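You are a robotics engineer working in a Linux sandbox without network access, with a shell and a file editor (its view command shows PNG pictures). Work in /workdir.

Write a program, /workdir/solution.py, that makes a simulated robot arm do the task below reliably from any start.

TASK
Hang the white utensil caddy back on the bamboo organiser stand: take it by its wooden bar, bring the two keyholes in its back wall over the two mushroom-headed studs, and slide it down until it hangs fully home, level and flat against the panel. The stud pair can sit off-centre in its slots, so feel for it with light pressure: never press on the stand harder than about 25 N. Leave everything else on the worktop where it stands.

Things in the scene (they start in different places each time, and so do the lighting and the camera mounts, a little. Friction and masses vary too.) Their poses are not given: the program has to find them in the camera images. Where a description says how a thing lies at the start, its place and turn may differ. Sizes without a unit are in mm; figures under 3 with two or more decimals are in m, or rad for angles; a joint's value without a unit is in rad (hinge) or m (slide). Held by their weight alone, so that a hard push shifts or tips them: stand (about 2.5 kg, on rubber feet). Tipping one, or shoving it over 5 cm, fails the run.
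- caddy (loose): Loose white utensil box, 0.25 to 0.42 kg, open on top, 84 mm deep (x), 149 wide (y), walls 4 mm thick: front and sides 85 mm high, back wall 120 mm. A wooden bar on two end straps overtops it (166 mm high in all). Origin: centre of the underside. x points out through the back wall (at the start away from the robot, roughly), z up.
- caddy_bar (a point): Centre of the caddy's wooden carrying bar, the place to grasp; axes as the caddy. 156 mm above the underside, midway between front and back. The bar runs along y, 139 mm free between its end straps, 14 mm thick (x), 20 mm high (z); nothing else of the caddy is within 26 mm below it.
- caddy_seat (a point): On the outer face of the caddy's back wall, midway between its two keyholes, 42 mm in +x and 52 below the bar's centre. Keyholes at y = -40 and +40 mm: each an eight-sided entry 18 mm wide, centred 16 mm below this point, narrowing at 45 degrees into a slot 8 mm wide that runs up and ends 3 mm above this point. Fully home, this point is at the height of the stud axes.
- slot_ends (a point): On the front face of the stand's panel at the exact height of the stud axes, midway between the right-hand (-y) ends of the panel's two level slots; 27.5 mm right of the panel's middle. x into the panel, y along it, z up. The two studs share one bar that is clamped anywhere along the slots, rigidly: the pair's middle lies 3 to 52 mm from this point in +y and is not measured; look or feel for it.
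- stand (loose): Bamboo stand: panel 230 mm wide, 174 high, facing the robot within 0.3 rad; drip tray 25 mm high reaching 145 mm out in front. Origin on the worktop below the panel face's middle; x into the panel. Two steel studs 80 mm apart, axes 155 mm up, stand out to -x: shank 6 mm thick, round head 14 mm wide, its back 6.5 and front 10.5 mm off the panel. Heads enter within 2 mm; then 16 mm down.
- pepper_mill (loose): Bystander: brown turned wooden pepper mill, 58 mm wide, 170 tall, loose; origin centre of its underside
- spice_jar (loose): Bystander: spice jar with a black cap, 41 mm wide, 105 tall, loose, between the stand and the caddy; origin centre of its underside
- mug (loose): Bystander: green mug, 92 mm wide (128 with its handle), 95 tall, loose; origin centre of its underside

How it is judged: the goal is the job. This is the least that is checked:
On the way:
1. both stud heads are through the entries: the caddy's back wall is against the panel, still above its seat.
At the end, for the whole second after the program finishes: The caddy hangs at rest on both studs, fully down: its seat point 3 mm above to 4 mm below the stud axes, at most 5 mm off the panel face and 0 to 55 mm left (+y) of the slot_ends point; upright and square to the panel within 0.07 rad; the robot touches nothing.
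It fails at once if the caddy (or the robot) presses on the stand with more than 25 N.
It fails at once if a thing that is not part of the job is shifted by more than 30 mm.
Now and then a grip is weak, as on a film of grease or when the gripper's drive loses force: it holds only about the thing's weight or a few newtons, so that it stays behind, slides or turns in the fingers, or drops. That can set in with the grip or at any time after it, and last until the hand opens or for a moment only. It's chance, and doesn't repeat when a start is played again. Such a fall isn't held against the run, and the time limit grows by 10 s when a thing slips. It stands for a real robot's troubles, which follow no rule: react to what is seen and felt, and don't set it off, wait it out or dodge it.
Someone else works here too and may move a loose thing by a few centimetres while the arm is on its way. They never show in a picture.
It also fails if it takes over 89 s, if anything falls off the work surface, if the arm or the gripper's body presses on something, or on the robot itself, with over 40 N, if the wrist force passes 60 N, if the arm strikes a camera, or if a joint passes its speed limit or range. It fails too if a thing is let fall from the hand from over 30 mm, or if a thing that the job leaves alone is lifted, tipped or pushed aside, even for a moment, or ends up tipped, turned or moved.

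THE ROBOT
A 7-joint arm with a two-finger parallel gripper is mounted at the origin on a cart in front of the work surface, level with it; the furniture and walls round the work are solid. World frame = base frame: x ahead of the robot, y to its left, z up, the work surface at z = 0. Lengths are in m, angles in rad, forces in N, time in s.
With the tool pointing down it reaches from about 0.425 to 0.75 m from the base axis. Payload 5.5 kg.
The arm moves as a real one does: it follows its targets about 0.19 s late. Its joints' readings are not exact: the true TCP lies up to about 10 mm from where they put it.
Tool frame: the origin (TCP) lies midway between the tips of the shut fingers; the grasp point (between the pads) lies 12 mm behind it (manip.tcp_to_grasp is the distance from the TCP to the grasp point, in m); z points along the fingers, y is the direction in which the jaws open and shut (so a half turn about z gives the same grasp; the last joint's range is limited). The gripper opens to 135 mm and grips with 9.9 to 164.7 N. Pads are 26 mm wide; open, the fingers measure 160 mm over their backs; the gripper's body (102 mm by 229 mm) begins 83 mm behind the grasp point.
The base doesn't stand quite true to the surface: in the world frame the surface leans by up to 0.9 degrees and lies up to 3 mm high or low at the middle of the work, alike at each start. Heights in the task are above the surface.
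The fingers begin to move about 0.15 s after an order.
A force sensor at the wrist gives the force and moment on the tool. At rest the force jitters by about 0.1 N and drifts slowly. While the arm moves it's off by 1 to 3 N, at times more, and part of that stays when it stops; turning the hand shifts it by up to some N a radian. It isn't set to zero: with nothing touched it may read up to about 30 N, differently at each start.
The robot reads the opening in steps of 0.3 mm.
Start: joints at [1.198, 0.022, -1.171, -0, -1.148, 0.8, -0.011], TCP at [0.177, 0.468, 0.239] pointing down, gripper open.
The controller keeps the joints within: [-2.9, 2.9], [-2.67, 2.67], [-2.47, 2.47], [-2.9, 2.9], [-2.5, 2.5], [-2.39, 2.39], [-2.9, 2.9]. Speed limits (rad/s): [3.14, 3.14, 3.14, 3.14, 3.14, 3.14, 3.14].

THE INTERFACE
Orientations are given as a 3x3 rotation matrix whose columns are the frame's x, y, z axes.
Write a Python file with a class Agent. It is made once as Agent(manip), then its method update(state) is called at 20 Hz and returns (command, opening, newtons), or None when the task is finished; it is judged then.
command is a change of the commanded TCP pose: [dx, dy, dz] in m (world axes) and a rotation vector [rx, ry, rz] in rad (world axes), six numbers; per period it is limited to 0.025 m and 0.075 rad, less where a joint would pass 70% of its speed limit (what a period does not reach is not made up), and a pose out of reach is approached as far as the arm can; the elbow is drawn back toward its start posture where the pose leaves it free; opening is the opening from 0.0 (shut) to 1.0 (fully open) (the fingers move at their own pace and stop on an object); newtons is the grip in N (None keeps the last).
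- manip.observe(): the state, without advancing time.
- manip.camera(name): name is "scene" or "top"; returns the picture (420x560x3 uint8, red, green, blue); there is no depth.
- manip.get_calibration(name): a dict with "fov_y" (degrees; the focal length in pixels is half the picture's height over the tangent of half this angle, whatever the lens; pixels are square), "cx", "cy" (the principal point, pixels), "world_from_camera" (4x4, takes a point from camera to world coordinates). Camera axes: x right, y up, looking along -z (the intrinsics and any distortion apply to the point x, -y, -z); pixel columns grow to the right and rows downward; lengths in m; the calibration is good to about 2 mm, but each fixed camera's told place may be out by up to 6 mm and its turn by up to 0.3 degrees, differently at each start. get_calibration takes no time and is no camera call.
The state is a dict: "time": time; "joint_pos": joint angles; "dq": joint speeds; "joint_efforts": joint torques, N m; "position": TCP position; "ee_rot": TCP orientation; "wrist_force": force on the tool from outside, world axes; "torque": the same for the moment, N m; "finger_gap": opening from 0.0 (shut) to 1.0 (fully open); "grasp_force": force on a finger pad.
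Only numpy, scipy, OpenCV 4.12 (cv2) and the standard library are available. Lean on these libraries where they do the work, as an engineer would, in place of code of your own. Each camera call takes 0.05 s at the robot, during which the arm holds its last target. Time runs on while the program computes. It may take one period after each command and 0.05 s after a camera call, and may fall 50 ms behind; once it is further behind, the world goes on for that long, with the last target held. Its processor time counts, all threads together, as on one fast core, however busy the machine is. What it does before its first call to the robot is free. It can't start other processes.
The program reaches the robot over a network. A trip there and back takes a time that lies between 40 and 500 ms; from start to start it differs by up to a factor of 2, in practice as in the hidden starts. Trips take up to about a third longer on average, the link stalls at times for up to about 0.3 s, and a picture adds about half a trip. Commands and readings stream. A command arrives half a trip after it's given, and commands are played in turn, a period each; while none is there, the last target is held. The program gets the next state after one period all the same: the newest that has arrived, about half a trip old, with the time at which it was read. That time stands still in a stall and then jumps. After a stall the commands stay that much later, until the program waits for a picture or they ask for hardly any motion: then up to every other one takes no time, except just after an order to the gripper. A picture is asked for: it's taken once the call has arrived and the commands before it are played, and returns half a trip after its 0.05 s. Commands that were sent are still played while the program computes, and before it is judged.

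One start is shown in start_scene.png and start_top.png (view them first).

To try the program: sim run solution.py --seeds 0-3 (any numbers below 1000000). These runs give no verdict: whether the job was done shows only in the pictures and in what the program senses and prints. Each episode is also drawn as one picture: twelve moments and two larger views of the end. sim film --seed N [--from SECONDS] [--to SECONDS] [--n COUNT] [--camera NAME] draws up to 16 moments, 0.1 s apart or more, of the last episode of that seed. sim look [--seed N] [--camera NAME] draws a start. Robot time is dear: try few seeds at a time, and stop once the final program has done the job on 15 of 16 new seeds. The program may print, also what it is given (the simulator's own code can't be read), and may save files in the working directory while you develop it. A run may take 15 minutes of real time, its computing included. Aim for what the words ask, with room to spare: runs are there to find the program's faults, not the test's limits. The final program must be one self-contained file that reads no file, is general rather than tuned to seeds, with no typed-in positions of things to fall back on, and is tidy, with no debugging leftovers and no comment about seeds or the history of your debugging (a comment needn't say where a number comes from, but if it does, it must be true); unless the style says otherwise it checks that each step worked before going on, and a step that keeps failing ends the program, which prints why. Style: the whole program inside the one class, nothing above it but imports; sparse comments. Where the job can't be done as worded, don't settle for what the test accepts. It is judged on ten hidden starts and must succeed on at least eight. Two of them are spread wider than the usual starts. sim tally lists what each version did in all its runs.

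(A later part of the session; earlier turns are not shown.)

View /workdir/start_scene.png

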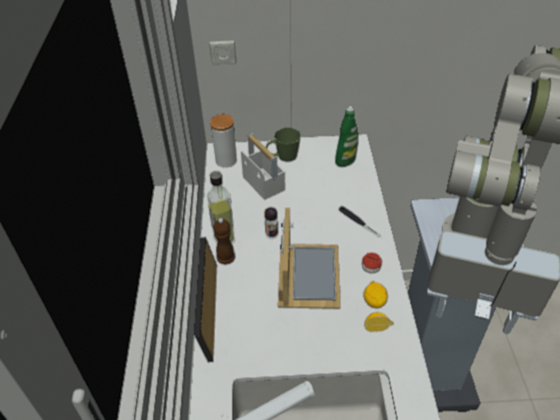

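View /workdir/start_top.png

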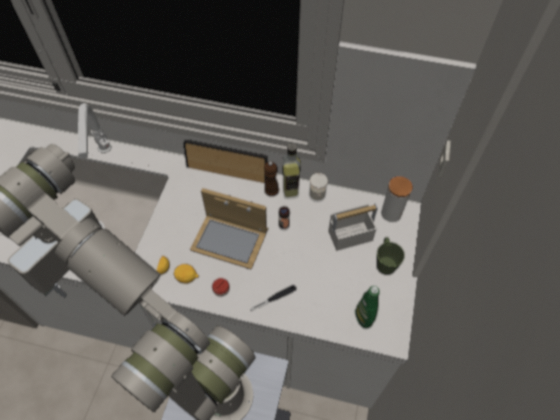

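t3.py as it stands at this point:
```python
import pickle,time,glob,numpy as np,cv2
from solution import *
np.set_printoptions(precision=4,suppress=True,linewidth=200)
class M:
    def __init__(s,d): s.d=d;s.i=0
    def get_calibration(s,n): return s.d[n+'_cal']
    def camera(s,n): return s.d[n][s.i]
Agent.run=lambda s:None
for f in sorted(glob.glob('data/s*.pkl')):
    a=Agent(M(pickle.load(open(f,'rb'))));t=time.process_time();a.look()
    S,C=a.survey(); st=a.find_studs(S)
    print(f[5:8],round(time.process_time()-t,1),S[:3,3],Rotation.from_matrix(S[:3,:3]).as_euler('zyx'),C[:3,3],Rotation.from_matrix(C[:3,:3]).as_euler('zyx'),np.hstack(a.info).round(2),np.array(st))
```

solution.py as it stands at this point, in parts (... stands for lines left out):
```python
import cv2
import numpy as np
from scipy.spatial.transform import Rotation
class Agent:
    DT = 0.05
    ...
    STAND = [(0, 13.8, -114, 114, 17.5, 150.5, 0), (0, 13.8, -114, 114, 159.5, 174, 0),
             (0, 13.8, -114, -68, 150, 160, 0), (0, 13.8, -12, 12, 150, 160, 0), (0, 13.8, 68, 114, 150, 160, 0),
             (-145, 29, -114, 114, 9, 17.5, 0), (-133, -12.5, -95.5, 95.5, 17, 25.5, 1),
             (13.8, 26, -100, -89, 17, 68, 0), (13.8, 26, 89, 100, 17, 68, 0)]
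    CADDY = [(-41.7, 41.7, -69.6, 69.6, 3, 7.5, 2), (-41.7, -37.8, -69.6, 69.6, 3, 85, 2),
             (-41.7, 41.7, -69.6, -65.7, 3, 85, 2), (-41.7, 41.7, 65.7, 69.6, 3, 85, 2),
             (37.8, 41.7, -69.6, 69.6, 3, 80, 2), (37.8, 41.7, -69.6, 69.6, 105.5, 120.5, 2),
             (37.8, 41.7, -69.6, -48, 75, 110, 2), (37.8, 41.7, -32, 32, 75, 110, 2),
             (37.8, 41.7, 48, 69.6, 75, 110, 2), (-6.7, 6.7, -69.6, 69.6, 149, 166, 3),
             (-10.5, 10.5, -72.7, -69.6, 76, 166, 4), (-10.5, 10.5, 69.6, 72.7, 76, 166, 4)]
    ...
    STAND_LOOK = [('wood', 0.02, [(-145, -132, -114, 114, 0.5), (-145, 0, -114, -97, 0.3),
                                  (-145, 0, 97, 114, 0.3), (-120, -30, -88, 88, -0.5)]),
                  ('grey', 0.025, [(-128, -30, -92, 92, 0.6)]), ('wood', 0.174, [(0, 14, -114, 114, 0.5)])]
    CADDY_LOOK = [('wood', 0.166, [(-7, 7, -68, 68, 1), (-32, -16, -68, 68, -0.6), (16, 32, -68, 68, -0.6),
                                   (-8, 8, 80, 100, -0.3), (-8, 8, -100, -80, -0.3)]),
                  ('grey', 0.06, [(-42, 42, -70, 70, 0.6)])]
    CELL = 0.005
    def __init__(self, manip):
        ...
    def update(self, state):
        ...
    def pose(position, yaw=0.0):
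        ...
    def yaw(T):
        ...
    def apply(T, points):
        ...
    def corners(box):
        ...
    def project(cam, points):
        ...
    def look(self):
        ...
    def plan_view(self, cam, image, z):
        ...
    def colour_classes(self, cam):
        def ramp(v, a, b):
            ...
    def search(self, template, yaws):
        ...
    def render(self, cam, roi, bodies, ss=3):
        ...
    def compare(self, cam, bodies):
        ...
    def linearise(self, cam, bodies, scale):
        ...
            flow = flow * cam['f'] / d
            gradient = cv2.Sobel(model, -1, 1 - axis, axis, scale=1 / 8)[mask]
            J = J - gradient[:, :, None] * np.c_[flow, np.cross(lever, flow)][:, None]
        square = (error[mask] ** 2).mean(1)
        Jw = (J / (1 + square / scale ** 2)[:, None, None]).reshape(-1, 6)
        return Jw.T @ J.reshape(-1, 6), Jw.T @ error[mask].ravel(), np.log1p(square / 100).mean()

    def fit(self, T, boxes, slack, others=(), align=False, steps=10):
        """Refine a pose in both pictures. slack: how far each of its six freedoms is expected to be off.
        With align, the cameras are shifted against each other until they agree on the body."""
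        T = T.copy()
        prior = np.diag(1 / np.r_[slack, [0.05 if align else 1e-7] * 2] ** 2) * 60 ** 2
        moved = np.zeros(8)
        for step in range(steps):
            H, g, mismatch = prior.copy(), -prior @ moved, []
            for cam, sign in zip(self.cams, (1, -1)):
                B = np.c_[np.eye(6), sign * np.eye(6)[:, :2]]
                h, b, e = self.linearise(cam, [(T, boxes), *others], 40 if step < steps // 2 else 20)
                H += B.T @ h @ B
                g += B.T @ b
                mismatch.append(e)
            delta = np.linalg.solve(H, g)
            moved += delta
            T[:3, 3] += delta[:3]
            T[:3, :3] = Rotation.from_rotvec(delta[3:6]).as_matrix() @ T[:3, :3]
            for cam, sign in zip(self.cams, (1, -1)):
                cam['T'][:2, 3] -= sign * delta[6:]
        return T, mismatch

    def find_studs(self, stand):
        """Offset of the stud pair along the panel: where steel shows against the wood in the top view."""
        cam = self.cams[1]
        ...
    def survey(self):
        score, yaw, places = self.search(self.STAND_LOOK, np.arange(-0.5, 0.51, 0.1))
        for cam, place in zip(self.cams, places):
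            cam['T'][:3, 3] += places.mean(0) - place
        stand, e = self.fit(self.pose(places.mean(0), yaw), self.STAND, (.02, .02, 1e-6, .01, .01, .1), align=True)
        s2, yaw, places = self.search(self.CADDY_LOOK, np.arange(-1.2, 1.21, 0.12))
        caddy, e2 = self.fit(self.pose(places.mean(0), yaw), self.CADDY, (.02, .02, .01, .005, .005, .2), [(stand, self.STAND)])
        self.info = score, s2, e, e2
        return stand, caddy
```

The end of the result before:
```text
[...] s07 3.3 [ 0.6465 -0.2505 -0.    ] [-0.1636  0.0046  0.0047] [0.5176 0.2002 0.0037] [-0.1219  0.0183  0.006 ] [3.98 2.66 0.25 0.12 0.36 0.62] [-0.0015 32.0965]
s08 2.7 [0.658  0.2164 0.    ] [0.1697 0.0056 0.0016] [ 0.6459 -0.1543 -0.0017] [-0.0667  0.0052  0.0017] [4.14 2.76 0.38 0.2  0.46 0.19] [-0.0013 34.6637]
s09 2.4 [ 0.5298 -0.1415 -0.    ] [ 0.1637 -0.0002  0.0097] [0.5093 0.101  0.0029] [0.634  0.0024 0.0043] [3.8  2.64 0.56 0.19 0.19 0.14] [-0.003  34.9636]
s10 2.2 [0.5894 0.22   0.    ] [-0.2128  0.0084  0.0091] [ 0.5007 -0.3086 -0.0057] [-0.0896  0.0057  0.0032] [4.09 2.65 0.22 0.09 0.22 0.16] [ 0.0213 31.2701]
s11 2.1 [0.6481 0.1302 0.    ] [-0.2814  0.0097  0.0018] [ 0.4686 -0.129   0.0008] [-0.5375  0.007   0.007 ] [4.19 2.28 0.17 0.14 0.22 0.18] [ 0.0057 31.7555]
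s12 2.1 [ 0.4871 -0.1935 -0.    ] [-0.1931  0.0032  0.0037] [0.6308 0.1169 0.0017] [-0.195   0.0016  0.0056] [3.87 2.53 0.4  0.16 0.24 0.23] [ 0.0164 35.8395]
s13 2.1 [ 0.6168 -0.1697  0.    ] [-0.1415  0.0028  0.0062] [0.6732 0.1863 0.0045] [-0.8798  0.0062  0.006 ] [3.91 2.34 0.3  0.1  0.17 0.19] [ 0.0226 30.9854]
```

```bash
cd /workdir; python3 - <<'E'
s=open('solution.py').read()
s=s.replace("align=False, steps=10):","align=False):")
s=s.replace("""        for step in range(steps):
""","""        scales = [80, 20]
        for _ in range(24):
""").replace("40 if step < steps // 2 else 20)","scales[0])")
s=s.replace("delta = np.linalg.solve(H, g)","delta = 1.4 * np.linalg.solve(H, g)")
s=s.replace("""                cam['T'][:2, 3] -= sign * delta[6:]
""","""                cam['T'][:2, 3] -= sign * delta[6:]
            if abs(delta * [1, 1, 1, 0.1, 0.1, 0.1, 1, 1]).max() < 1.5e-4:
                scales.pop(0)
                if not scales:
                    break
""").replace("np.arange(-0.5, 0.51, 0.1)","np.arange(-0.6, 0.61, 0.1)")
open('solution.py','w').write(s)
E
export OMP_NUM_THREADS=1 OPENBLAS_NUM_THREADS=1; python3 t3.py
cat > motion.txt <<'E'

    # Motion

    def tcp(self):
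        T = np.eye(4)
        T[:3, :3], T[:3, 3] = self.state['ee_rot'], self.state['position']
        return T

    def hand(self, position, yaw):
        """Tool pose pointing down with the jaws along the given direction."""
        T = self.pose(position, yaw + self.side * np.pi / 2)
        T[:3, 1:3] *= -1
        return T

    def step_to(self, T):
        turn = Rotation.from_matrix(T[:3, :3] @ self.target[:3, :3].T).as_rotvec()
        command = np.r_[T[:3, 3] - self.target[:3, 3], turn]
        self.target = T.copy()
        yield command

    def wait(self, seconds):
        for _ in range(round(seconds / self.DT)):
            yield np.zeros(6)

    def move(self, goal, speed=0.25, via=()):
        start = self.target.copy()
        points = np.array([start[:3, 3], *via, goal[:3, 3]])
        along = np.r_[0, np.cumsum(np.linalg.norm(np.diff(points, axis=0), axis=1) + 1e-9)]
        turn = Rotation.from_matrix(goal[:3, :3] @ start[:3, :3].T).as_rotvec()
        n = int(max(along[-1] / speed, np.linalg.norm(turn) / 0.8, 0.6 * np.sqrt(along[-1] / speed), 0.1) / self.DT) + 1
        for s in (1 - np.cos(np.pi * np.arange(1, n + 1) / n)) / 2:
            T = self.pose([np.interp(s * along[-1], along, p) for p in points.T])
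            T[:3, :3] = Rotation.from_rotvec(s * turn).as_matrix() @ start[:3, :3]
            yield from self.step_to(T)
E
cat > explore.txt <<'E'

    def snap(self, tag):
        self.look()
        self.snaps[tag] = dict(imgs=[c['img'].astype(np.uint8) for c in self.cams], st=self.manip.observe(), target=self.target.copy())

    def run(self):
        self.snaps = {}; self.log = []
        try:
            for c in self.run2():
                self.log.append(dict(self.state, target=self.target.copy(), tag=self.tag))
                yield c
        finally:
            import pickle
            pickle.dump(dict(snaps=self.snaps, log=self.log, cams=self.cams, S=self.S, C=self.C, stud=self.stud), open('data/e%d.pkl' % int(abs(self.S[0,3])*1000), 'wb'))

    def run2(self):
        self.tag = 'go'
        self.target = self.tcp()
        self.snap('start')
        S, C = self.S, self.C = self.survey()
        self.stud = self.find_studs(S)[0]
        print(S[:3,3], C[:3,3], self.stud, self.manip.observe()['time'])
        rel = self.yaw(C) - np.arctan2(C[1,3], C[0,3]) + self.yaw(S) - np.arctan2(S[1,3], S[0,3])
        self.side = 1 if rel < 0 else -1
        self.side = -self.side
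        R = self.target[:3,:3]
        self.side = 1 if rel < 0 else -1
        p0 = self.target[:3,3]; p1 = C[:3,3] + [0,0,.26]
        az = np.linspace(np.arctan2(p0[1],p0[0]), np.arctan2(p1[1],p1[0]), 20); r = np.linspace(np.hypot(*p0[:2]), np.hypot(*p1[:2]), 20)
        z = np.linspace(p0[2], p1[2], 20) + .07*np.sin(np.linspace(0,np.pi,20))
        g = self.hand(p1, self.yaw(C))
        y0 = self.yaw(self.target); y1 = self.yaw(C) + self.side*np.pi/2
        print('yaws', y0, y1, az[0], az[-1])
        self.side = -1 if rel > -9 and abs(y1) > 99 else self.side
        # j7 = 0 where tool yaw - azimuth = y0 - az0
        opts = [(abs((self.yaw(C)+s*np.pi/2-az[-1]-(y0-az[0])+np.pi)%(2*np.pi)-np.pi)+abs((self.yaw(S)+s*np.pi/2-np.arctan2(S[1,3],S[0,3])-(y0-az[0])+np.pi)%(2*np.pi)-np.pi), s) for s in (1,-1)]
        self.side = min(opts)[1]
        d = (self.yaw(C)+self.side*np.pi/2-az[-1]-(y0-az[0])+np.pi)%(2*np.pi)-np.pi + az[-1]-az[0]
        n = 80
        for s in (1-np.cos(np.pi*np.arange(1,n+1)/n))/2:
            a = az[0]+s*(az[-1]-az[0]); rr = r[0]+s*(r[-1]-r[0])
            T = self.pose([rr*np.cos(a), rr*np.sin(a), p0[2]+s*(p1[2]-p0[2])+.07*np.sin(np.pi*s)], y0+s*d); T[:3,1:3]*=-1
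            yield from self.step_to(T)
        self.opening = .55
        yield from self.move(self.hand(C[:3,3]+[0,0,.21], self.yaw(C)))
        yield from self.wait(.6)
        self.snap('pre')
        C2, e = self.fit(C, self.CADDY, (.02,.02,.005,.005,.005,.2), [(S, self.STAND)])
        print('refit', C2[:3,3]-C[:3,3], e)
        if np.linalg.norm(C2[:3,3]-C[:3,3]) > .008 or max(e) > .9: return
        self.tag = 'down'
        yield from self.move(self.hand(C[:3,3]+[0,0,.141], self.yaw(C)), .1)
        yield from self.wait(.6)
        self.snap('straddle')
        self.tag = 'close'
        self.opening = 0
        yield from self.wait(2)
        self.snap('closed')
        self.tag = 'lift'
        yield from self.move(self.hand(C[:3,3]+[0,0,.141+.2], self.yaw(C)), .15)
        yield from self.wait(.6)
        self.snap('lifted')
        self.tag = 'carry'
        at = lambda gap, z: self.hand(self.apply(S, (-.042-gap, self.stud, z+.141)), self.yaw(S))
        yield from self.move(at(.06, .2), .2)
        yield from self.move(at(.06, .067), .15)
        yield from self.wait(.6)
        self.snap('far')
        yield from self.move(at(.03, .067), .15)
        yield from self.wait(.6)
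        self.snap('near')
        yield from self.move(at(.03, .082+.012), .15)
        yield from self.wait(1)
        self.tag = 'press'
        f0 = self.state['wrist_force'].copy()
        for gap in np.arange(.03, -.005, -.00015):
            yield from self.step_to(at(gap, .094))
            if (self.state['wrist_force']-f0) @ S[:3,0] < -3.5: break
        self.tag = 'hold'
        yield from self.wait(1.5)
        self.snap('touch')
        self.tag = 'back'
        yield from self.move(at(gap+.01, .094), .01)
        yield from self.wait(1)
E
cat solution.py motion.txt explore.txt > ex.py; sim run ex.py --seeds 1-2
```

```text
s00 2.1 [0.5591 0.2018 0.    ] [-0.2941  0.0132  0.0035] [ 0.6012 -0.0769 -0.0037] [0.697  0.0058 0.0055] [3.98 2.82 0.18 0.12 0.2  0.16] [ 0.0212 34.0146]
s01 2.6 [ 0.6255  0.2685 -0.    ] [-0.2596  0.0042  0.0136] [ 0.5897 -0.1759 -0.006 ] [-0.151   0.003   0.0091] [4.09 2.66 0.28 0.13 0.33 0.15] [ 0.0095 29.19  ]
s02 3.6 [0.5802 0.3128 0.    ] [0.1951 0.0047 0.0008] [ 0.5734 -0.3078 -0.0028] [-0.4101  0.0064  0.0044] [4.   2.79 0.32 0.14 0.31 0.2 ] [-0.0036 29.0387]
s03 2.8 [0.6602 0.1804 0.    ] [-0.2433  0.0031  0.0094] [ 0.5745 -0.1717 -0.006 ] [-0.3293  0.0023  0.0059] [4.02 2.74 0.24 0.18 0.23 0.19] [ 0.008  30.0617]
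s04 2.3 [0.676  0.1245 0.    ] [-0.2511  0.0122  0.0057] [ 0.581  -0.2767 -0.0031] [-0.251   0.0115  0.004 ] [4.   2.85 0.28 0.18 0.82 0.35] [ 0.0019 34.7846]
s05 2.9 [ 0.4712 -0.1644  0.    ] [-0.129   0.0068  0.0045] [0.5645 0.2913 0.0016] [-0.4194  0.0074  0.0035] [3.89 2.47 0.51 0.18 0.31 0.67] [ 0.0235 35.6699]
s06 2.1 [0.6578 0.1767 0.    ] [-0.0717  0.0066  0.003 ] [ 0.5913 -0.2332 -0.0031] [0.0699 0.0038 0.0022] [3.97 2.8  0.25 0.09 0.22 0.08] [-0.0183 24.6388]
s07 2.3 [ 0.6465 -0.2505 -0.    ] [-0.1637  0.0047  0.0042] [0.5175 0.2003 0.0036] [-0.1218  0.0192  0.0075] [3.98 2.66 0.25 0.12 0.38 0.63] [-0.0016 32.0844]
s08 2.3 [0.658  0.2165 0.    ] [0.1699 0.0054 0.0019] [ 0.6462 -0.1547 -0.0018] [-0.068   0.0035  0.0016] [4.14 2.76 0.39 0.2  0.48 0.2 ] [-0.0013 34.6713]
s09 2.3 [ 0.5298 -0.1414 -0.    ] [ 0.1639 -0.      0.0094] [0.5093 0.101  0.0029] [0.6343 0.0026 0.0044] [3.8  2.64 0.56 0.19 0.19 0.14] [-0.003  34.9742]
s10 2.1 [0.5894 0.22   0.    ] [-0.213   0.0084  0.009 ] [ 0.5007 -0.3086 -0.0057] [-0.0894  0.0057  0.0032] [4.09 2.65 0.22 0.09 0.22 0.16] [ 0.0213 31.2782]
s11 2.4 [0.6481 0.1302 0.    ] [-0.2817  0.0095  0.0016] [ 0.4683 -0.1293  0.0011] [-0.5372  0.0085  0.0056] [4.19 2.28 0.17 0.14 0.2  0.2 ] [ 0.0057 31.7615]
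s12 2.1 [ 0.4871 -0.1935 -0.    ] [-0.1931  0.0032  0.0036] [0.6307 0.117  0.0017] [-0.1954  0.0016  0.0059] [3.87 2.53 0.4  0.16 0.25 0.23] [ 0.0164 35.8311]
s13 2.1 [ 0.6167 -0.1697  0.    ] [-0.1417  0.0029  0.0061] [0.6732 0.1862 0.0045] [-0.8797  0.0061  0.0059] [3.91 2.34 0.3  0.1  0.17 0.18] [ 0.0226 31.0241]
seed 1: ran (32.77 s, 1.42 s of it while the program computed)
  peaks (forces smoothed over 0.04 s; joint_speed as a share of its limit): {'wrist_N': 5.63, 'joint_speed': 0.21}
  printed:
    [ 6.25549539e-01  2.68565598e-01 -6.80606898e-10] [ 0.58968038 -0.17596003 -0.00600031] 0.009549713804239763 1.7
    yaws -1.9325544498747118 1.419739362560707 1.2090733446077337 -0.2899873277627114
    refit [-3.76891045e-05 -4.60687975e-05 -4.81986460e-04] [np.float32(0.32778263), np.float32(0.54391795)]
seed 2: ran (8.47 s, 1.48 s of it while the program computed)
  peaks (forces smoothed over 0.04 s; joint_speed as a share of its limit): {'wrist_N': 2.22, 'joint_speed': 0.19}; upsets: ['caddy was moved 19 mm at 6.4 s']
  printed:
    [6.60238142e-01 1.80366654e-01 2.10049729e-10] [ 0.5744763  -0.17164295 -0.00596464] 0.007969793376698802 1.75
    yaws -1.932547812562369 1.2415395610319464 1.209088311189447 -0.2903386229681302
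    refit [ 0.01687626 -0.00886712 -0.00106962] [np.float32(0.22743438), np.float32(0.5643751)]
seed 1 drawn, picture: /workdir/pics/film_16_1.png
seed 2 drawn, picture: /workdir/pics/film_16_2.png
2 run
```

View /workdir/pics/film_16_1.png

```bash
cd /workdir; cat > t4.py <<'E'
import pickle,numpy as np,cv2,sys
np.set_printoptions(precision=2,suppress=True,linewidth=200)
d=pickle.load(open(sys.argv[1],'rb'))
T=[]
for k in ('pre','closed','lifted','far','near','touch'):
    s=d['snaps'][k]; row=[]
    for cam,im in zip(d['cams'],s['imgs']):
        q=(s['st']['position']-[0,0,.04]-cam['T'][:3,3])@cam['T'][:3,:3]; u,v=(cam['c']+cam['f']*q[:2]/q[2]*[-1,1]).astype(int)
        row.append(cv2.resize(cv2.getRectSubPix(im,(160,160),(int(u),int(v)))[...,::-1],None,fx=3,fy=3,interpolation=cv2.INTER_CUBIC))
    T.append(np.hstack(row))
cv2.imwrite('pics/z.png',np.vstack([np.hstack(T[i:i+2]) for i in (0,2,4)]))
L=d['log']
for i,l in enumerate(L):
    if i%4==0 and (l['tag']!='press' or L[min(i+30,len(L)-1)]['tag']!='press' or i%20==0) or l['tag']=='hold' and L[i-12]['tag']=='press': print(l['tag'],round(l['time'],2),l['target'][:3,3]*1e3,(l['position']-l['target'][:3,3])*1e3,l['wrist_force'],l['torque'],round(l['finger_gap']*135,1),round(l['grasp_force'],1),round(l['joint_pos'][6],2))
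E
python3 t4.py data/e625.pkl
```

View /workdir/pics/z.png

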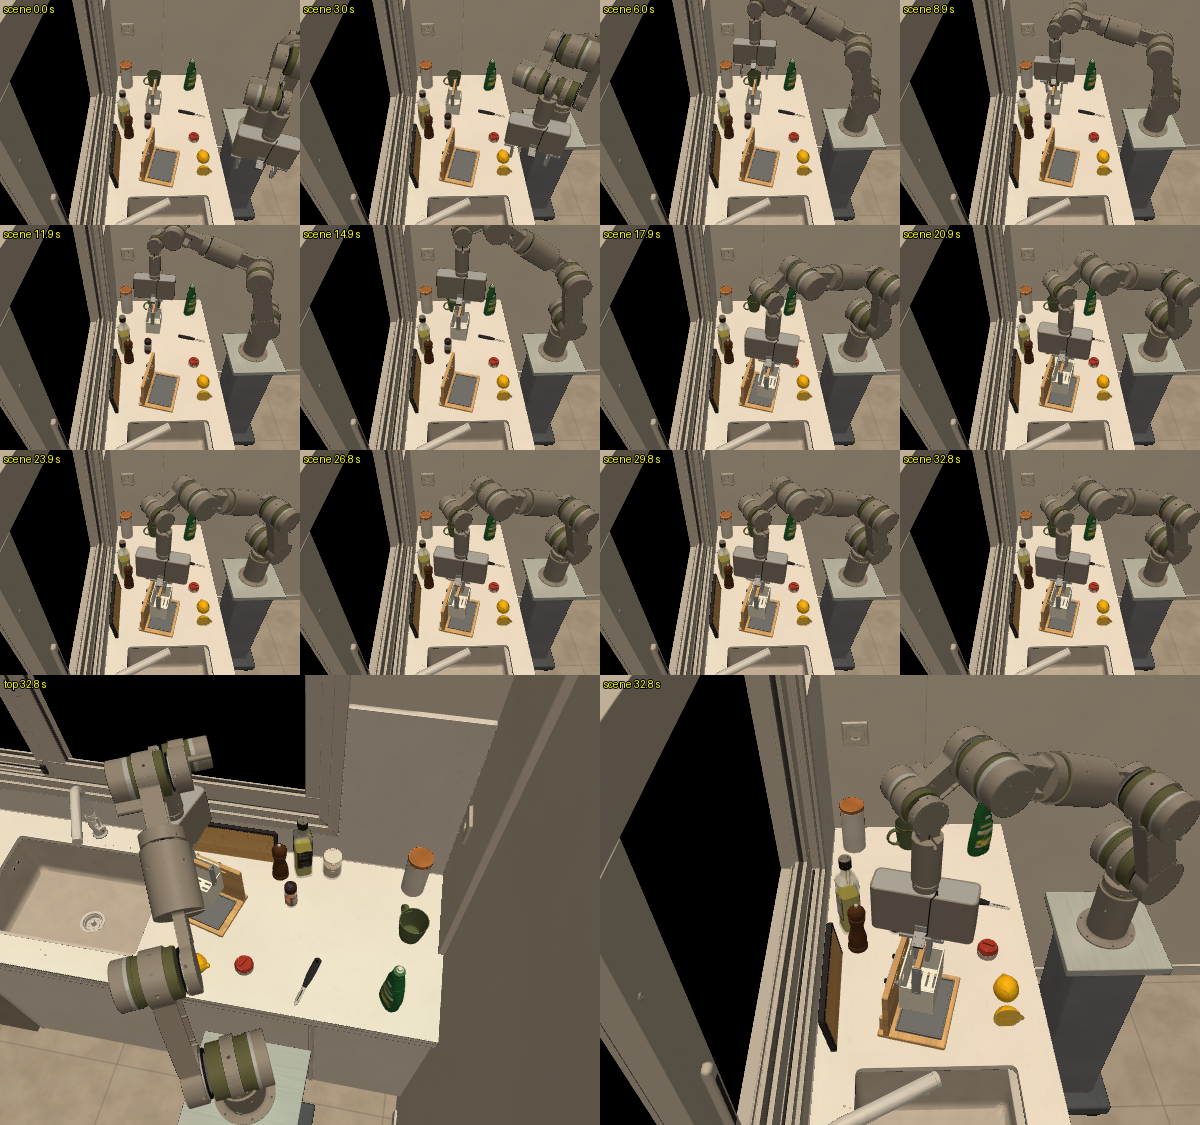

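```text
go 0.0 [177.1  467.25 238.05] [-0.29  0.06 -0.09] [ 0.91 -6.32 -2.8 ] [ 0.01 -0.04  0.08] 135.0 0.0 -0.01
go 1.89 [183.94 465.75 240.23] [-7.12  1.56 -2.27] [ 0.99 -6.29 -2.79] [ 0.01 -0.04  0.08] 135.0 0.0 -0.01
go 2.1 [199.69 461.91 245.24] [-21.7    5.12  -7.07] [ 0.63 -5.97 -3.29] [0.02 0.   0.07] 135.0 0.0 -0.02
go 2.3 [223.86 454.93 252.91] [-35.48  11.26  -9.19] [ 0.97 -5.79 -2.47] [-0.    0.01  0.07] 135.0 0.0 -0.04
go 2.5 [255.61 443.71 262.84] [-48.86  17.06 -13.99] [ 0.82 -5.65 -3.03] [0.01 0.01 0.07] 135.0 0.0 -0.08
go 2.7 [293.67 426.99 274.38] [-60.56  25.51 -17.81] [ 0.64 -6.27 -2.42] [ 0.03 -0.    0.08] 135.0 0.0 -0.14
go 2.9 [336.37 403.56 286.52] [-69.81  36.36 -19.65] [ 0.27 -5.51 -2.96] [ 0.03 -0.01  0.07] 135.0 0.0 -0.22
go 3.11 [381.61 372.52 298.02] [-73.99  48.09 -18.99] [ 1.27 -6.41 -3.15] [ 0.03 -0.02  0.08] 135.0 0.0 -0.32
go 3.31 [427.02 333.47 307.54] [-75.87  61.45 -16.58] [ 0.62 -5.05 -3.02] [ 0.04 -0.03  0.07] 135.0 0.0 -0.43
go 3.5 [470.17 286.74 313.85] [-75.54  76.26 -12.44] [ 0.69 -5.51 -3.2 ] [ 0.04 -0.04  0.07] 135.0 0.0 -0.54
go 3.69 [508.8  233.42 316.16] [-71.13  90.33  -6.42] [ 0.52 -6.21 -3.38] [ 0.04 -0.05  0.07] 135.0 0.0 -0.66
go 3.9 [541.11 175.31 314.28] [-59.64  98.01   1.  ] [ 0.46 -5.71 -3.13] [ 0.03 -0.06  0.06] 135.0 0.0 -0.8
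go 4.11 [566.01 114.81 308.66] [-46.18 101.44   7.8 ] [ 1.92 -5.66 -2.76] [ 0.02 -0.08  0.07] 135.0 0.0 -0.94
go 4.31 [583.24  54.58 300.27] [-33.39 102.68  13.2 ] [ 2.53 -6.19 -3.13] [ 0.02 -0.08  0.07] 135.0 0.0 -1.07
go 4.51 [593.33  -2.66 290.37] [-21.25  99.29  16.71] [ 1.45 -5.56 -2.45] [-0.   -0.09  0.06] 135.0 0.0 -1.2
go 4.69 [597.53 -54.44 280.24] [-13.37  96.35  19.43] [ 2.3  -7.08 -3.44] [-0.02 -0.08  0.07] 135.0 0.0 -1.31
go 4.91 [597.53 -98.68 270.96] [-4.81 80.26 21.12] [ 1.17 -6.57 -3.17] [-0.04 -0.08  0.06] 135.0 0.0 -1.42
go 5.11 [ 595.2  -133.81  263.33] [ 0.95 65.95 19.94] [ 1.32 -6.21 -2.68] [-0.04 -0.07  0.06] 135.0 0.0 -1.52
go 5.3 [ 592.3  -158.74  257.82] [ 3.15 50.98 17.05] [ 0.88 -6.79 -2.55] [-0.06 -0.05  0.06] 135.0 0.0 -1.59
go 5.5 [ 590.2  -172.78  254.71] [ 3.25 32.5  12.38] [ 1.09 -6.91 -2.68] [-0.05 -0.06  0.06] 135.0 0.0 -1.65
go 5.7 [ 589.68 -175.96  250.65] [ 1.66 13.71  8.64] [ 0.86 -6.73 -3.25] [-0.06 -0.04  0.06] 135.0 0.0 -1.69
go 5.9 [ 589.68 -175.96  207.35] [ 0.2   2.73 48.2 ] [ 0.73 -6.03 -2.42] [-0.04 -0.04  0.05] 135.0 0.0 -1.71
go 6.11 [ 589.68 -175.96  204.  ] [ 1.64 -0.34 25.59] [ 1.04 -5.41 -3.16] [-0.02 -0.07  0.05] 114.7 0.0 -1.72
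go 6.31 [ 589.68 -175.96  204.  ] [ 1.5  -0.6   1.05] [ 1.03 -6.02 -4.06] [-0.01 -0.04  0.06] 78.0 0.0 -1.72
go 6.5 [ 589.68 -175.96  204.  ] [ 0.74 -0.45  0.02] [ 1.24 -6.2  -2.81] [-0.01 -0.05  0.07] 74.4 0.0 -1.72
down 7.17 [ 589.68 -175.96  196.47] [0.26 0.48 8.08] [ 1.32 -6.1  -2.74] [-0.01 -0.05  0.06] 74.4 0.0 -1.72
down 7.36 [ 589.68 -175.96  169.5 ] [ 0.31  0.47 33.42] [ 0.7  -6.29 -1.76] [-0.01 -0.04  0.06] 74.4 0.0 -1.72
down 7.56 [ 589.68 -175.96  142.53] [ 0.34  0.47 45.12] [ 1.05 -6.41 -2.26] [-0.01 -0.05  0.06] 74.4 0.0 -1.72
down 7.76 [ 589.68 -175.96  135.  ] [-0.94  0.88 25.29] [ 1.31 -6.87 -2.04] [-0.02 -0.05  0.07] 74.4 0.0 -1.72
down 7.96 [ 589.68 -175.96  135.  ] [-1.54  1.06  5.59] [ 1.61 -5.99 -3.29] [-0.02 -0.05  0.06] 74.4 0.0 -1.72
down 8.17 [ 589.68 -175.96  135.  ] [-0.23  0.66  1.31] [ 1.32 -5.91 -2.67] [-0.01 -0.04  0.06] 74.4 0.0 -1.72
close 8.37 [ 589.68 -175.96  135.  ] [0.22 0.51 0.96] [ 0.93 -6.07 -2.39] [-0.02 -0.05  0.06] 74.4 0.0 -1.72
close 8.97 [ 589.68 -175.96  135.  ] [0.62 0.39 0.98] [ 1.01 -6.   -2.58] [-0.01 -0.04  0.06] 74.4 0.0 -1.72
close 9.17 [ 589.68 -175.96  135.  ] [0.75 0.35 0.97] [ 0.89 -6.21 -2.65] [-0.01 -0.04  0.05] 50.8 0.0 -1.72
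close 9.36 [ 589.68 -175.96  135.  ] [1.   0.28 0.97] [ 0.54 -6.35 -4.15] [-0.02  0.12  0.08] 13.4 60.6 -1.72
close 9.57 [ 589.68 -175.96  135.  ] [0.61 0.39 0.88] [ 1.33 -6.21 -4.49] [-0.02 -0.05  0.06] 13.4 60.0 -1.72
close 9.77 [ 589.68 -175.96  135.  ] [-0.11  0.62  0.75] [ 1.77 -6.12 -2.47] [-0.05 -0.15  0.07] 13.4 60.0 -1.72
close 9.96 [ 589.68 -175.96  135.  ] [0.02 0.58 0.64] [ 1.15 -6.07 -3.86] [-0.01 -0.1   0.06] 13.4 60.0 -1.72
close 10.17 [ 589.68 -175.96  135.  ] [-0.19  0.64  0.6 ] [ 1.5  -6.14 -2.73] [-0.03 -0.14  0.06] 13.4 60.0 -1.72
close 10.36 [ 589.68 -175.96  135.  ] [-0.31  0.68  0.53] [-0.28 -5.53  1.98] [0.11 0.28 0.06] 13.4 60.0 -1.72
close 10.56 [ 589.68 -175.96  135.  ] [-0.18  0.64  0.46] [-0.46 -5.47  0.55] [0.11 0.33 0.06] 13.4 60.0 -1.72
lift 10.76 [ 589.68 -175.96  135.68] [-0.02  0.59 -0.27] [ 0.18 -5.73  0.48] [0.06 0.2  0.06] 13.4 60.0 -1.72
lift 11.38 [ 589.68 -175.96  151.45] [  0.23   0.51 -16.  ] [ 1.55 -5.92 -5.41] [-0.01 -0.04  0.06] 13.4 60.0 -1.72
lift 11.57 [ 589.68 -175.96  185.  ] [  3.75  -0.57 -43.97] [ 1.99 -6.41 -6.72] [-0.03 -0.18  0.06] 13.4 60.0 -1.72
lift 11.77 [ 589.68 -175.96  229.19] [  1.8    0.02 -65.99] [ 1.04 -5.93 -5.74] [ 0.02 -0.01  0.06] 13.4 60.0 -1.72
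lift 11.97 [ 589.68 -175.96  274.61] [  2.13  -0.09 -73.1 ] [ 1.5  -7.3  -5.38] [ 0.   -0.05  0.06] 13.4 60.0 -1.72
lift 12.18 [ 589.68 -175.96  311.6 ] [ -0.41   0.67 -66.27] [ 0.07 -5.5  -5.34] [0.04 0.05 0.06] 13.4 60.0 -1.72
lift 12.37 [ 589.68 -175.96  332.3 ] [ -0.6    0.69 -46.53] [ 0.95 -6.27 -5.14] [-0.   -0.05  0.06] 13.4 60.0 -1.72
lift 12.57 [ 589.68 -175.96  335.  ] [ -0.89   0.75 -17.13] [ 1.22 -5.68 -4.18] [ 0.01 -0.04  0.06] 13.4 60.0 -1.72
lift 12.77 [ 589.68 -175.96  335.  ] [-0.54  0.63 -2.99] [ 0.67 -6.31 -4.46] [ 0.01 -0.05  0.06] 13.4 60.0 -1.72
lift 12.97 [ 589.68 -175.96  335.  ] [-0.18  0.52 -0.22] [ 1.29 -5.9  -5.28] [ 0.   -0.05  0.06] 13.4 60.0 -1.72
carry 13.58 [ 589.43 -173.93  335.03] [ 1.48 -1.95  0.77] [ 1.12 -6.22 -5.22] [-0.01 -0.07  0.06] 13.4 60.0 -1.72
carry 13.78 [ 587.44 -157.87  335.26] [  2.73 -17.78  -1.11] [ 1.51 -5.91 -5.6 ] [ 0.01 -0.07  0.07] 13.4 60.0 -1.72
carry 13.97 [ 583.6  -126.85  335.71] [  4.37 -44.9   -0.94] [ 0.88 -6.66 -5.52] [-0.13 -0.04  0.06] 13.4 60.0 -1.71
carry 14.18 [578.17 -82.98 336.34] [  7.23 -65.65  -0.36] [ 1.92 -6.62 -4.62] [-0.08 -0.07  0.07] 13.4 60.0 -1.67
carry 14.38 [571.52 -29.26 337.12] [ 10.12 -81.55  -0.43] [ 0.92 -6.79 -4.83] [-0.06 -0.05  0.06] 13.4 60.0 -1.6
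carry 14.57 [564.11  30.67 337.98] [ 12.22 -96.32  -0.56] [ 0.71 -5.61 -5.46] [-0.05 -0.06  0.07] 13.4 60.0 -1.52
carry 14.78 [556.43  92.7  338.87] [  13.23 -102.94   -0.61] [ 2.13 -6.29 -5.85] [-0.02 -0.05  0.07] 13.4 60.0 -1.41
carry 14.98 [549.01 152.63 339.74] [  12.95 -100.03   -0.52] [ 1.25 -6.75 -4.78] [ 0.01 -0.04  0.07] 13.4 60.0 -1.29
carry 15.18 [542.37 206.35 340.51] [ 10.85 -95.51  -1.1 ] [ 0.81 -6.15 -6.93] [ 0.04 -0.01  0.07] 13.4 60.0 -1.17
carry 15.38 [536.94 250.22 341.14] [  9.07 -79.38   0.19] [ 1.75 -6.59 -5.15] [ 0.06 -0.02  0.07] 13.4 60.0 -1.05
carry 15.53 [533.1  281.24 341.59] [  7.9  -71.97   0.4 ] [ 0.79 -5.18 -5.35] [ 0.09 -0.02  0.07] 13.4 60.0 -0.97
carry 15.78 [531.11 297.3  341.82] [  3.6  -39.7    0.94] [ 1.07 -5.64 -6.56] [ 0.08 -0.01  0.08] 13.4 60.0 -0.88
carry 15.97 [530.84 299.38 337.84] [  1.5  -16.58   4.95] [ 0.91 -5.81 -4.96] [ 0.12 -0.02  0.07] 13.4 60.0 -0.84
carry 16.18 [530.72 299.78 308.61] [ 0.41 -3.02 33.53] [ 0.66 -5.32 -4.81] [ 0.1  -0.03  0.06] 13.4 60.0 -0.81
carry 16.38 [530.53 300.39 263.81] [ 1.51 -1.18 67.46] [ 1.77 -5.89 -4.69] [ 0.1  -0.15  0.07] 13.4 60.0 -0.81
carry 16.57 [530.36 300.92 224.42] [ 2.37 -0.51 75.36] [ 0.49 -6.18 -5.24] [ 0.03 -0.04  0.06] 13.4 60.0 -0.81
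carry 16.77 [530.3  301.13 208.87] [ 2.31 -0.03 46.73] [ 1.35 -6.24 -5.97] [ 0.04 -0.05  0.07] 13.4 60.0 -0.81
carry 16.98 [530.3  301.13 208.87] [ 1.73  0.22 11.83] [ 0.72 -6.3  -5.96] [ 0.04 -0.05  0.07] 13.4 60.0 -0.8
carry 17.18 [530.3  301.13 208.87] [0.98 0.07 1.79] [ 1.18 -5.68 -5.79] [ 0.03 -0.04  0.07] 13.4 60.0 -0.8
carry 17.38 [530.3  301.13 208.87] [0.67 0.02 0.93] [ 1.13 -5.79 -5.56] [ 0.02 -0.04  0.07] 13.4 60.0 -0.8
carry 17.98 [552.04 295.36 208.7 ] [-21.53   5.56   0.66] [ 1.09 -5.77 -5.42] [ 0.03 -0.03  0.07] 13.4 60.0 -0.8
carry 18.2 [559.29 293.44 208.64] [-22.74   7.77   1.55] [ 0.48 -5.65 -5.01] [0.1  0.09 0.08] 13.4 60.0 -0.81
carry 18.39 [559.29 293.44 208.64] [-5.13  2.83  1.03] [ 2.45 -6.33 -5.49] [-0.01 -0.15  0.07] 13.4 60.0 -0.83
carry 18.6 [559.29 293.44 208.64] [-0.45  0.38  0.56] [ 1.08 -6.1  -5.46] [ 0.02 -0.06  0.07] 13.4 60.0 -0.84
carry 19.19 [559.32 293.35 215.39] [ 0.69  0.15 -6.08] [ 1.29 -6.36 -5.4 ] [ 0.03 -0.03  0.08] 13.4 60.0 -0.84
carry 19.4 [559.41 293.07 235.64] [  1.     0.6  -25.23] [ 1.75 -6.52 -6.69] [ 0.06 -0.09  0.08] 13.4 60.0 -0.84
carry 19.6 [559.41 293.07 235.64] [ 0.26 -0.03 -9.63] [ 0.89 -6.22 -4.26] [ 0.02 -0.04  0.06] 13.4 60.0 -0.84
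carry 19.8 [559.41 293.07 235.64] [-0.33  0.07 -0.86] [ 1.32 -6.42 -5.22] [ 0.05 -0.02  0.08] 13.4 60.0 -0.84
carry 19.98 [559.41 293.07 235.64] [-0.59  0.24  0.06] [ 0.55 -6.44 -5.59] [-0.01  0.02  0.07] 13.4 60.0 -0.84
carry 20.2 [559.41 293.07 235.64] [-0.    0.55  0.44] [ 0.96 -6.12 -5.4 ] [ 0.03 -0.03  0.07] 13.4 60.0 -0.84
carry 20.39 [559.41 293.07 235.64] [0.06 0.57 0.51] [ 1.11 -6.23 -5.51] [ 0.03 -0.04  0.06] 13.4 60.0 -0.84
press 21.19 [561.58 292.5  235.62] [-1.22  0.55  0.47] [ 1.17 -6.34 -5.58] [ 0.   -0.01  0.07] 13.4 60.0 -0.84
press 22.19 [564.48 291.73 235.6 ] [-1.25  0.69  0.54] [ 0.94 -6.08 -5.46] [ 0.   -0.02  0.07] 13.4 60.0 -0.84
press 23.18 [567.38 290.96 235.57] [-1.02  0.83  0.55] [ 0.99 -5.84 -5.13] [ 0.02 -0.04  0.07] 13.4 60.0 -0.85
press 24.19 [570.28 290.19 235.55] [-0.97  0.83  0.55] [ 0.98 -6.04 -5.25] [ 0.02 -0.04  0.06] 13.4 60.0 -0.85
press 25.19 [573.18 289.42 235.53] [-0.67  0.2   0.56] [ 1.42 -6.11 -5.31] [ 0.02 -0.03  0.08] 13.4 60.0 -0.85
press 25.98 [575.5  288.8  235.51] [-0.69  0.2   0.56] [ 1.29 -5.9  -5.43] [ 0.02 -0.04  0.07] 13.4 60.0 -0.85
press 26.19 [576.08 288.65 235.51] [-0.67  0.2   0.55] [ 1.01 -6.03 -5.66] [ 0.03 -0.03  0.06] 13.4 60.0 -0.86
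press 26.4 [576.66 288.5  235.5 ] [-0.64  0.18  0.57] [ 1.26 -6.02 -5.62] [ 0.03 -0.04  0.07] 13.4 60.0 -0.86
press 26.58 [577.24 288.34 235.5 ] [-0.69  0.2   0.55] [ 1.2  -6.14 -5.59] [ 0.03 -0.04  0.07] 13.4 60.0 -0.86
press 26.79 [577.82 288.19 235.49] [-0.77  0.17  0.54] [ 0.61 -5.99 -5.14] [0.07 0.13 0.05] 13.4 60.0 -0.86
press 26.99 [578.4  288.03 235.49] [-0.94  0.15  0.51] [-0.16 -5.52 -5.22] [0.17 0.39 0.01] 13.4 60.0 -0.86
press 27.2 [578.98 287.88 235.48] [-1.18  0.2   0.5 ] [-1.01 -5.59 -5.01] [ 0.24  0.64 -0.03] 13.4 60.0 -0.86
hold 27.39 [579.41 287.76 235.48] [-1.2   0.16  0.49] [-2.26 -5.09 -4.97] [ 0.32  0.99 -0.03] 13.4 60.0 -0.86
hold 27.45 [579.41 287.76 235.48] [-1.07  0.12  0.48] [-2.46 -5.   -5.1 ] [ 0.35  1.1  -0.04] 13.4 60.0 -0.86
hold 27.48 [579.41 287.76 235.48] [-0.99  0.09  0.48] [-2.72 -5.25 -4.84] [ 0.35  1.17 -0.04] 13.4 60.0 -0.86
hold 27.55 [579.41 287.76 235.48] [-0.94  0.36  0.43] [-2.4  -5.89 -5.27] [ 0.14  1.06 -0.04] 13.4 60.0 -0.86
hold 27.59 [579.41 287.76 235.48] [-0.84  0.49  0.41] [-2.67 -5.68 -5.05] [ 0.17  1.14 -0.05] 13.4 60.0 -0.86
hold 27.64 [579.41 287.76 235.48] [-0.71  0.49  0.42] [-3.08 -5.34 -4.79] [ 0.25  1.29 -0.04] 13.4 60.0 -0.86
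hold 27.7 [579.41 287.76 235.48] [-0.6   0.45  0.45] [-3.45 -5.31 -4.49] [ 0.3   1.4  -0.04] 13.4 60.0 -0.86
hold 27.74 [579.41 287.76 235.48] [-0.53  0.44  0.46] [-3.8  -5.22 -4.19] [ 0.31  1.46 -0.05] 13.4 60.0 -0.86
hold 27.79 [579.41 287.76 235.48] [-0.46  0.45  0.46] [-3.81 -5.05 -4.19] [ 0.34  1.52 -0.07] 13.4 60.0 -0.86
hold 27.85 [579.41 287.76 235.48] [-0.39  0.44  0.46] [-4.1  -4.84 -4.27] [ 0.34  1.57 -0.06] 13.4 60.0 -0.86
hold 27.9 [579.41 287.76 235.48] [-0.38  0.44  0.47] [-4.08 -5.04 -4.33] [ 0.35  1.59 -0.07] 13.4 60.0 -0.86
hold 27.95 [579.41 287.76 235.48] [-0.38  0.44  0.47] [-4.17 -4.93 -4.38] [ 0.35  1.59 -0.06] 13.4 60.0 -0.86
hold 28.0 [579.41 287.76 235.48] [-0.38  0.44  0.48] [-4.16 -4.99 -4.16] [ 0.35  1.6  -0.07] 13.4 60.0 -0.86
hold 28.19 [579.41 287.76 235.48] [-0.36  0.43  0.48] [-3.97 -4.86 -4.36] [ 0.34  1.6  -0.06] 13.4 60.0 -0.86
hold 28.35 [579.41 287.76 235.48] [-0.35  0.44  0.48] [-3.98 -4.97 -4.46] [ 0.34  1.59 -0.07] 13.4 60.0 -0.86
hold 28.6 [579.41 287.76 235.48] [-0.34  0.44  0.5 ] [-3.93 -5.18 -4.54] [ 0.33  1.6  -0.06] 13.4 60.0 -0.86
hold 28.79 [579.41 287.76 235.48] [-0.32  0.44  0.51] [-3.95 -5.12 -4.68] [ 0.33  1.59 -0.06] 13.4 60.0 -0.86
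back 29.39 [578.93 287.89 235.48] [0.18 0.31 0.52] [-3.78 -5.07 -4.78] [ 0.31  1.6  -0.06] 13.4 60.0 -0.86
back 29.59 [577.   288.41 235.5 ] [ 2.11 -0.2   0.5 ] [-3.84 -5.23 -4.87] [ 0.3   1.6  -0.06] 13.4 60.0 -0.86
back 29.8 [574.22 289.14 235.52] [ 4.9  -0.94  0.49] [-3.91 -5.18 -4.89] [ 0.31  1.59 -0.06] 13.4 60.0 -0.86
back 30.0 [571.57 289.85 235.54] [ 7.41 -1.71  0.18] [-2.76 -4.34 -4.33] [ 0.48  1.32 -0.06] 13.4 60.0 -0.86
back 30.2 [569.96 290.27 235.55] [ 6.33 -2.49 -0.07] [ 1.28 -5.9  -5.7 ] [ 0.02 -0.09  0.07] 13.4 60.0 -0.86
back 30.4 [569.75 290.33 235.56] [ 2.5  -0.8   0.49] [ 1.37 -5.53 -5.46] [ 0.03 -0.02  0.07] 13.4 60.0 -0.85
back 30.61 [569.75 290.33 235.56] [0.54 0.28 0.62] [ 1.21 -5.69 -5.14] [ 0.03 -0.02  0.07] 13.4 60.0 -0.85
back 30.79 [569.75 290.33 235.56] [0.14 0.5  0.57] [ 1.17 -5.95 -5.31] [ 0.02 -0.04  0.07] 13.4 60.0 -0.85
back 31.01 [569.75 290.33 235.56] [0.07 0.52 0.54] [ 1.28 -5.91 -5.36] [ 0.02 -0.04  0.07] 13.4 60.0 -0.85
back 31.2 [569.75 290.33 235.56] [0.05 0.51 0.53] [ 1.36 -5.78 -5.28] [ 0.02 -0.04  0.07] 13.4 60.0 -0.85
```

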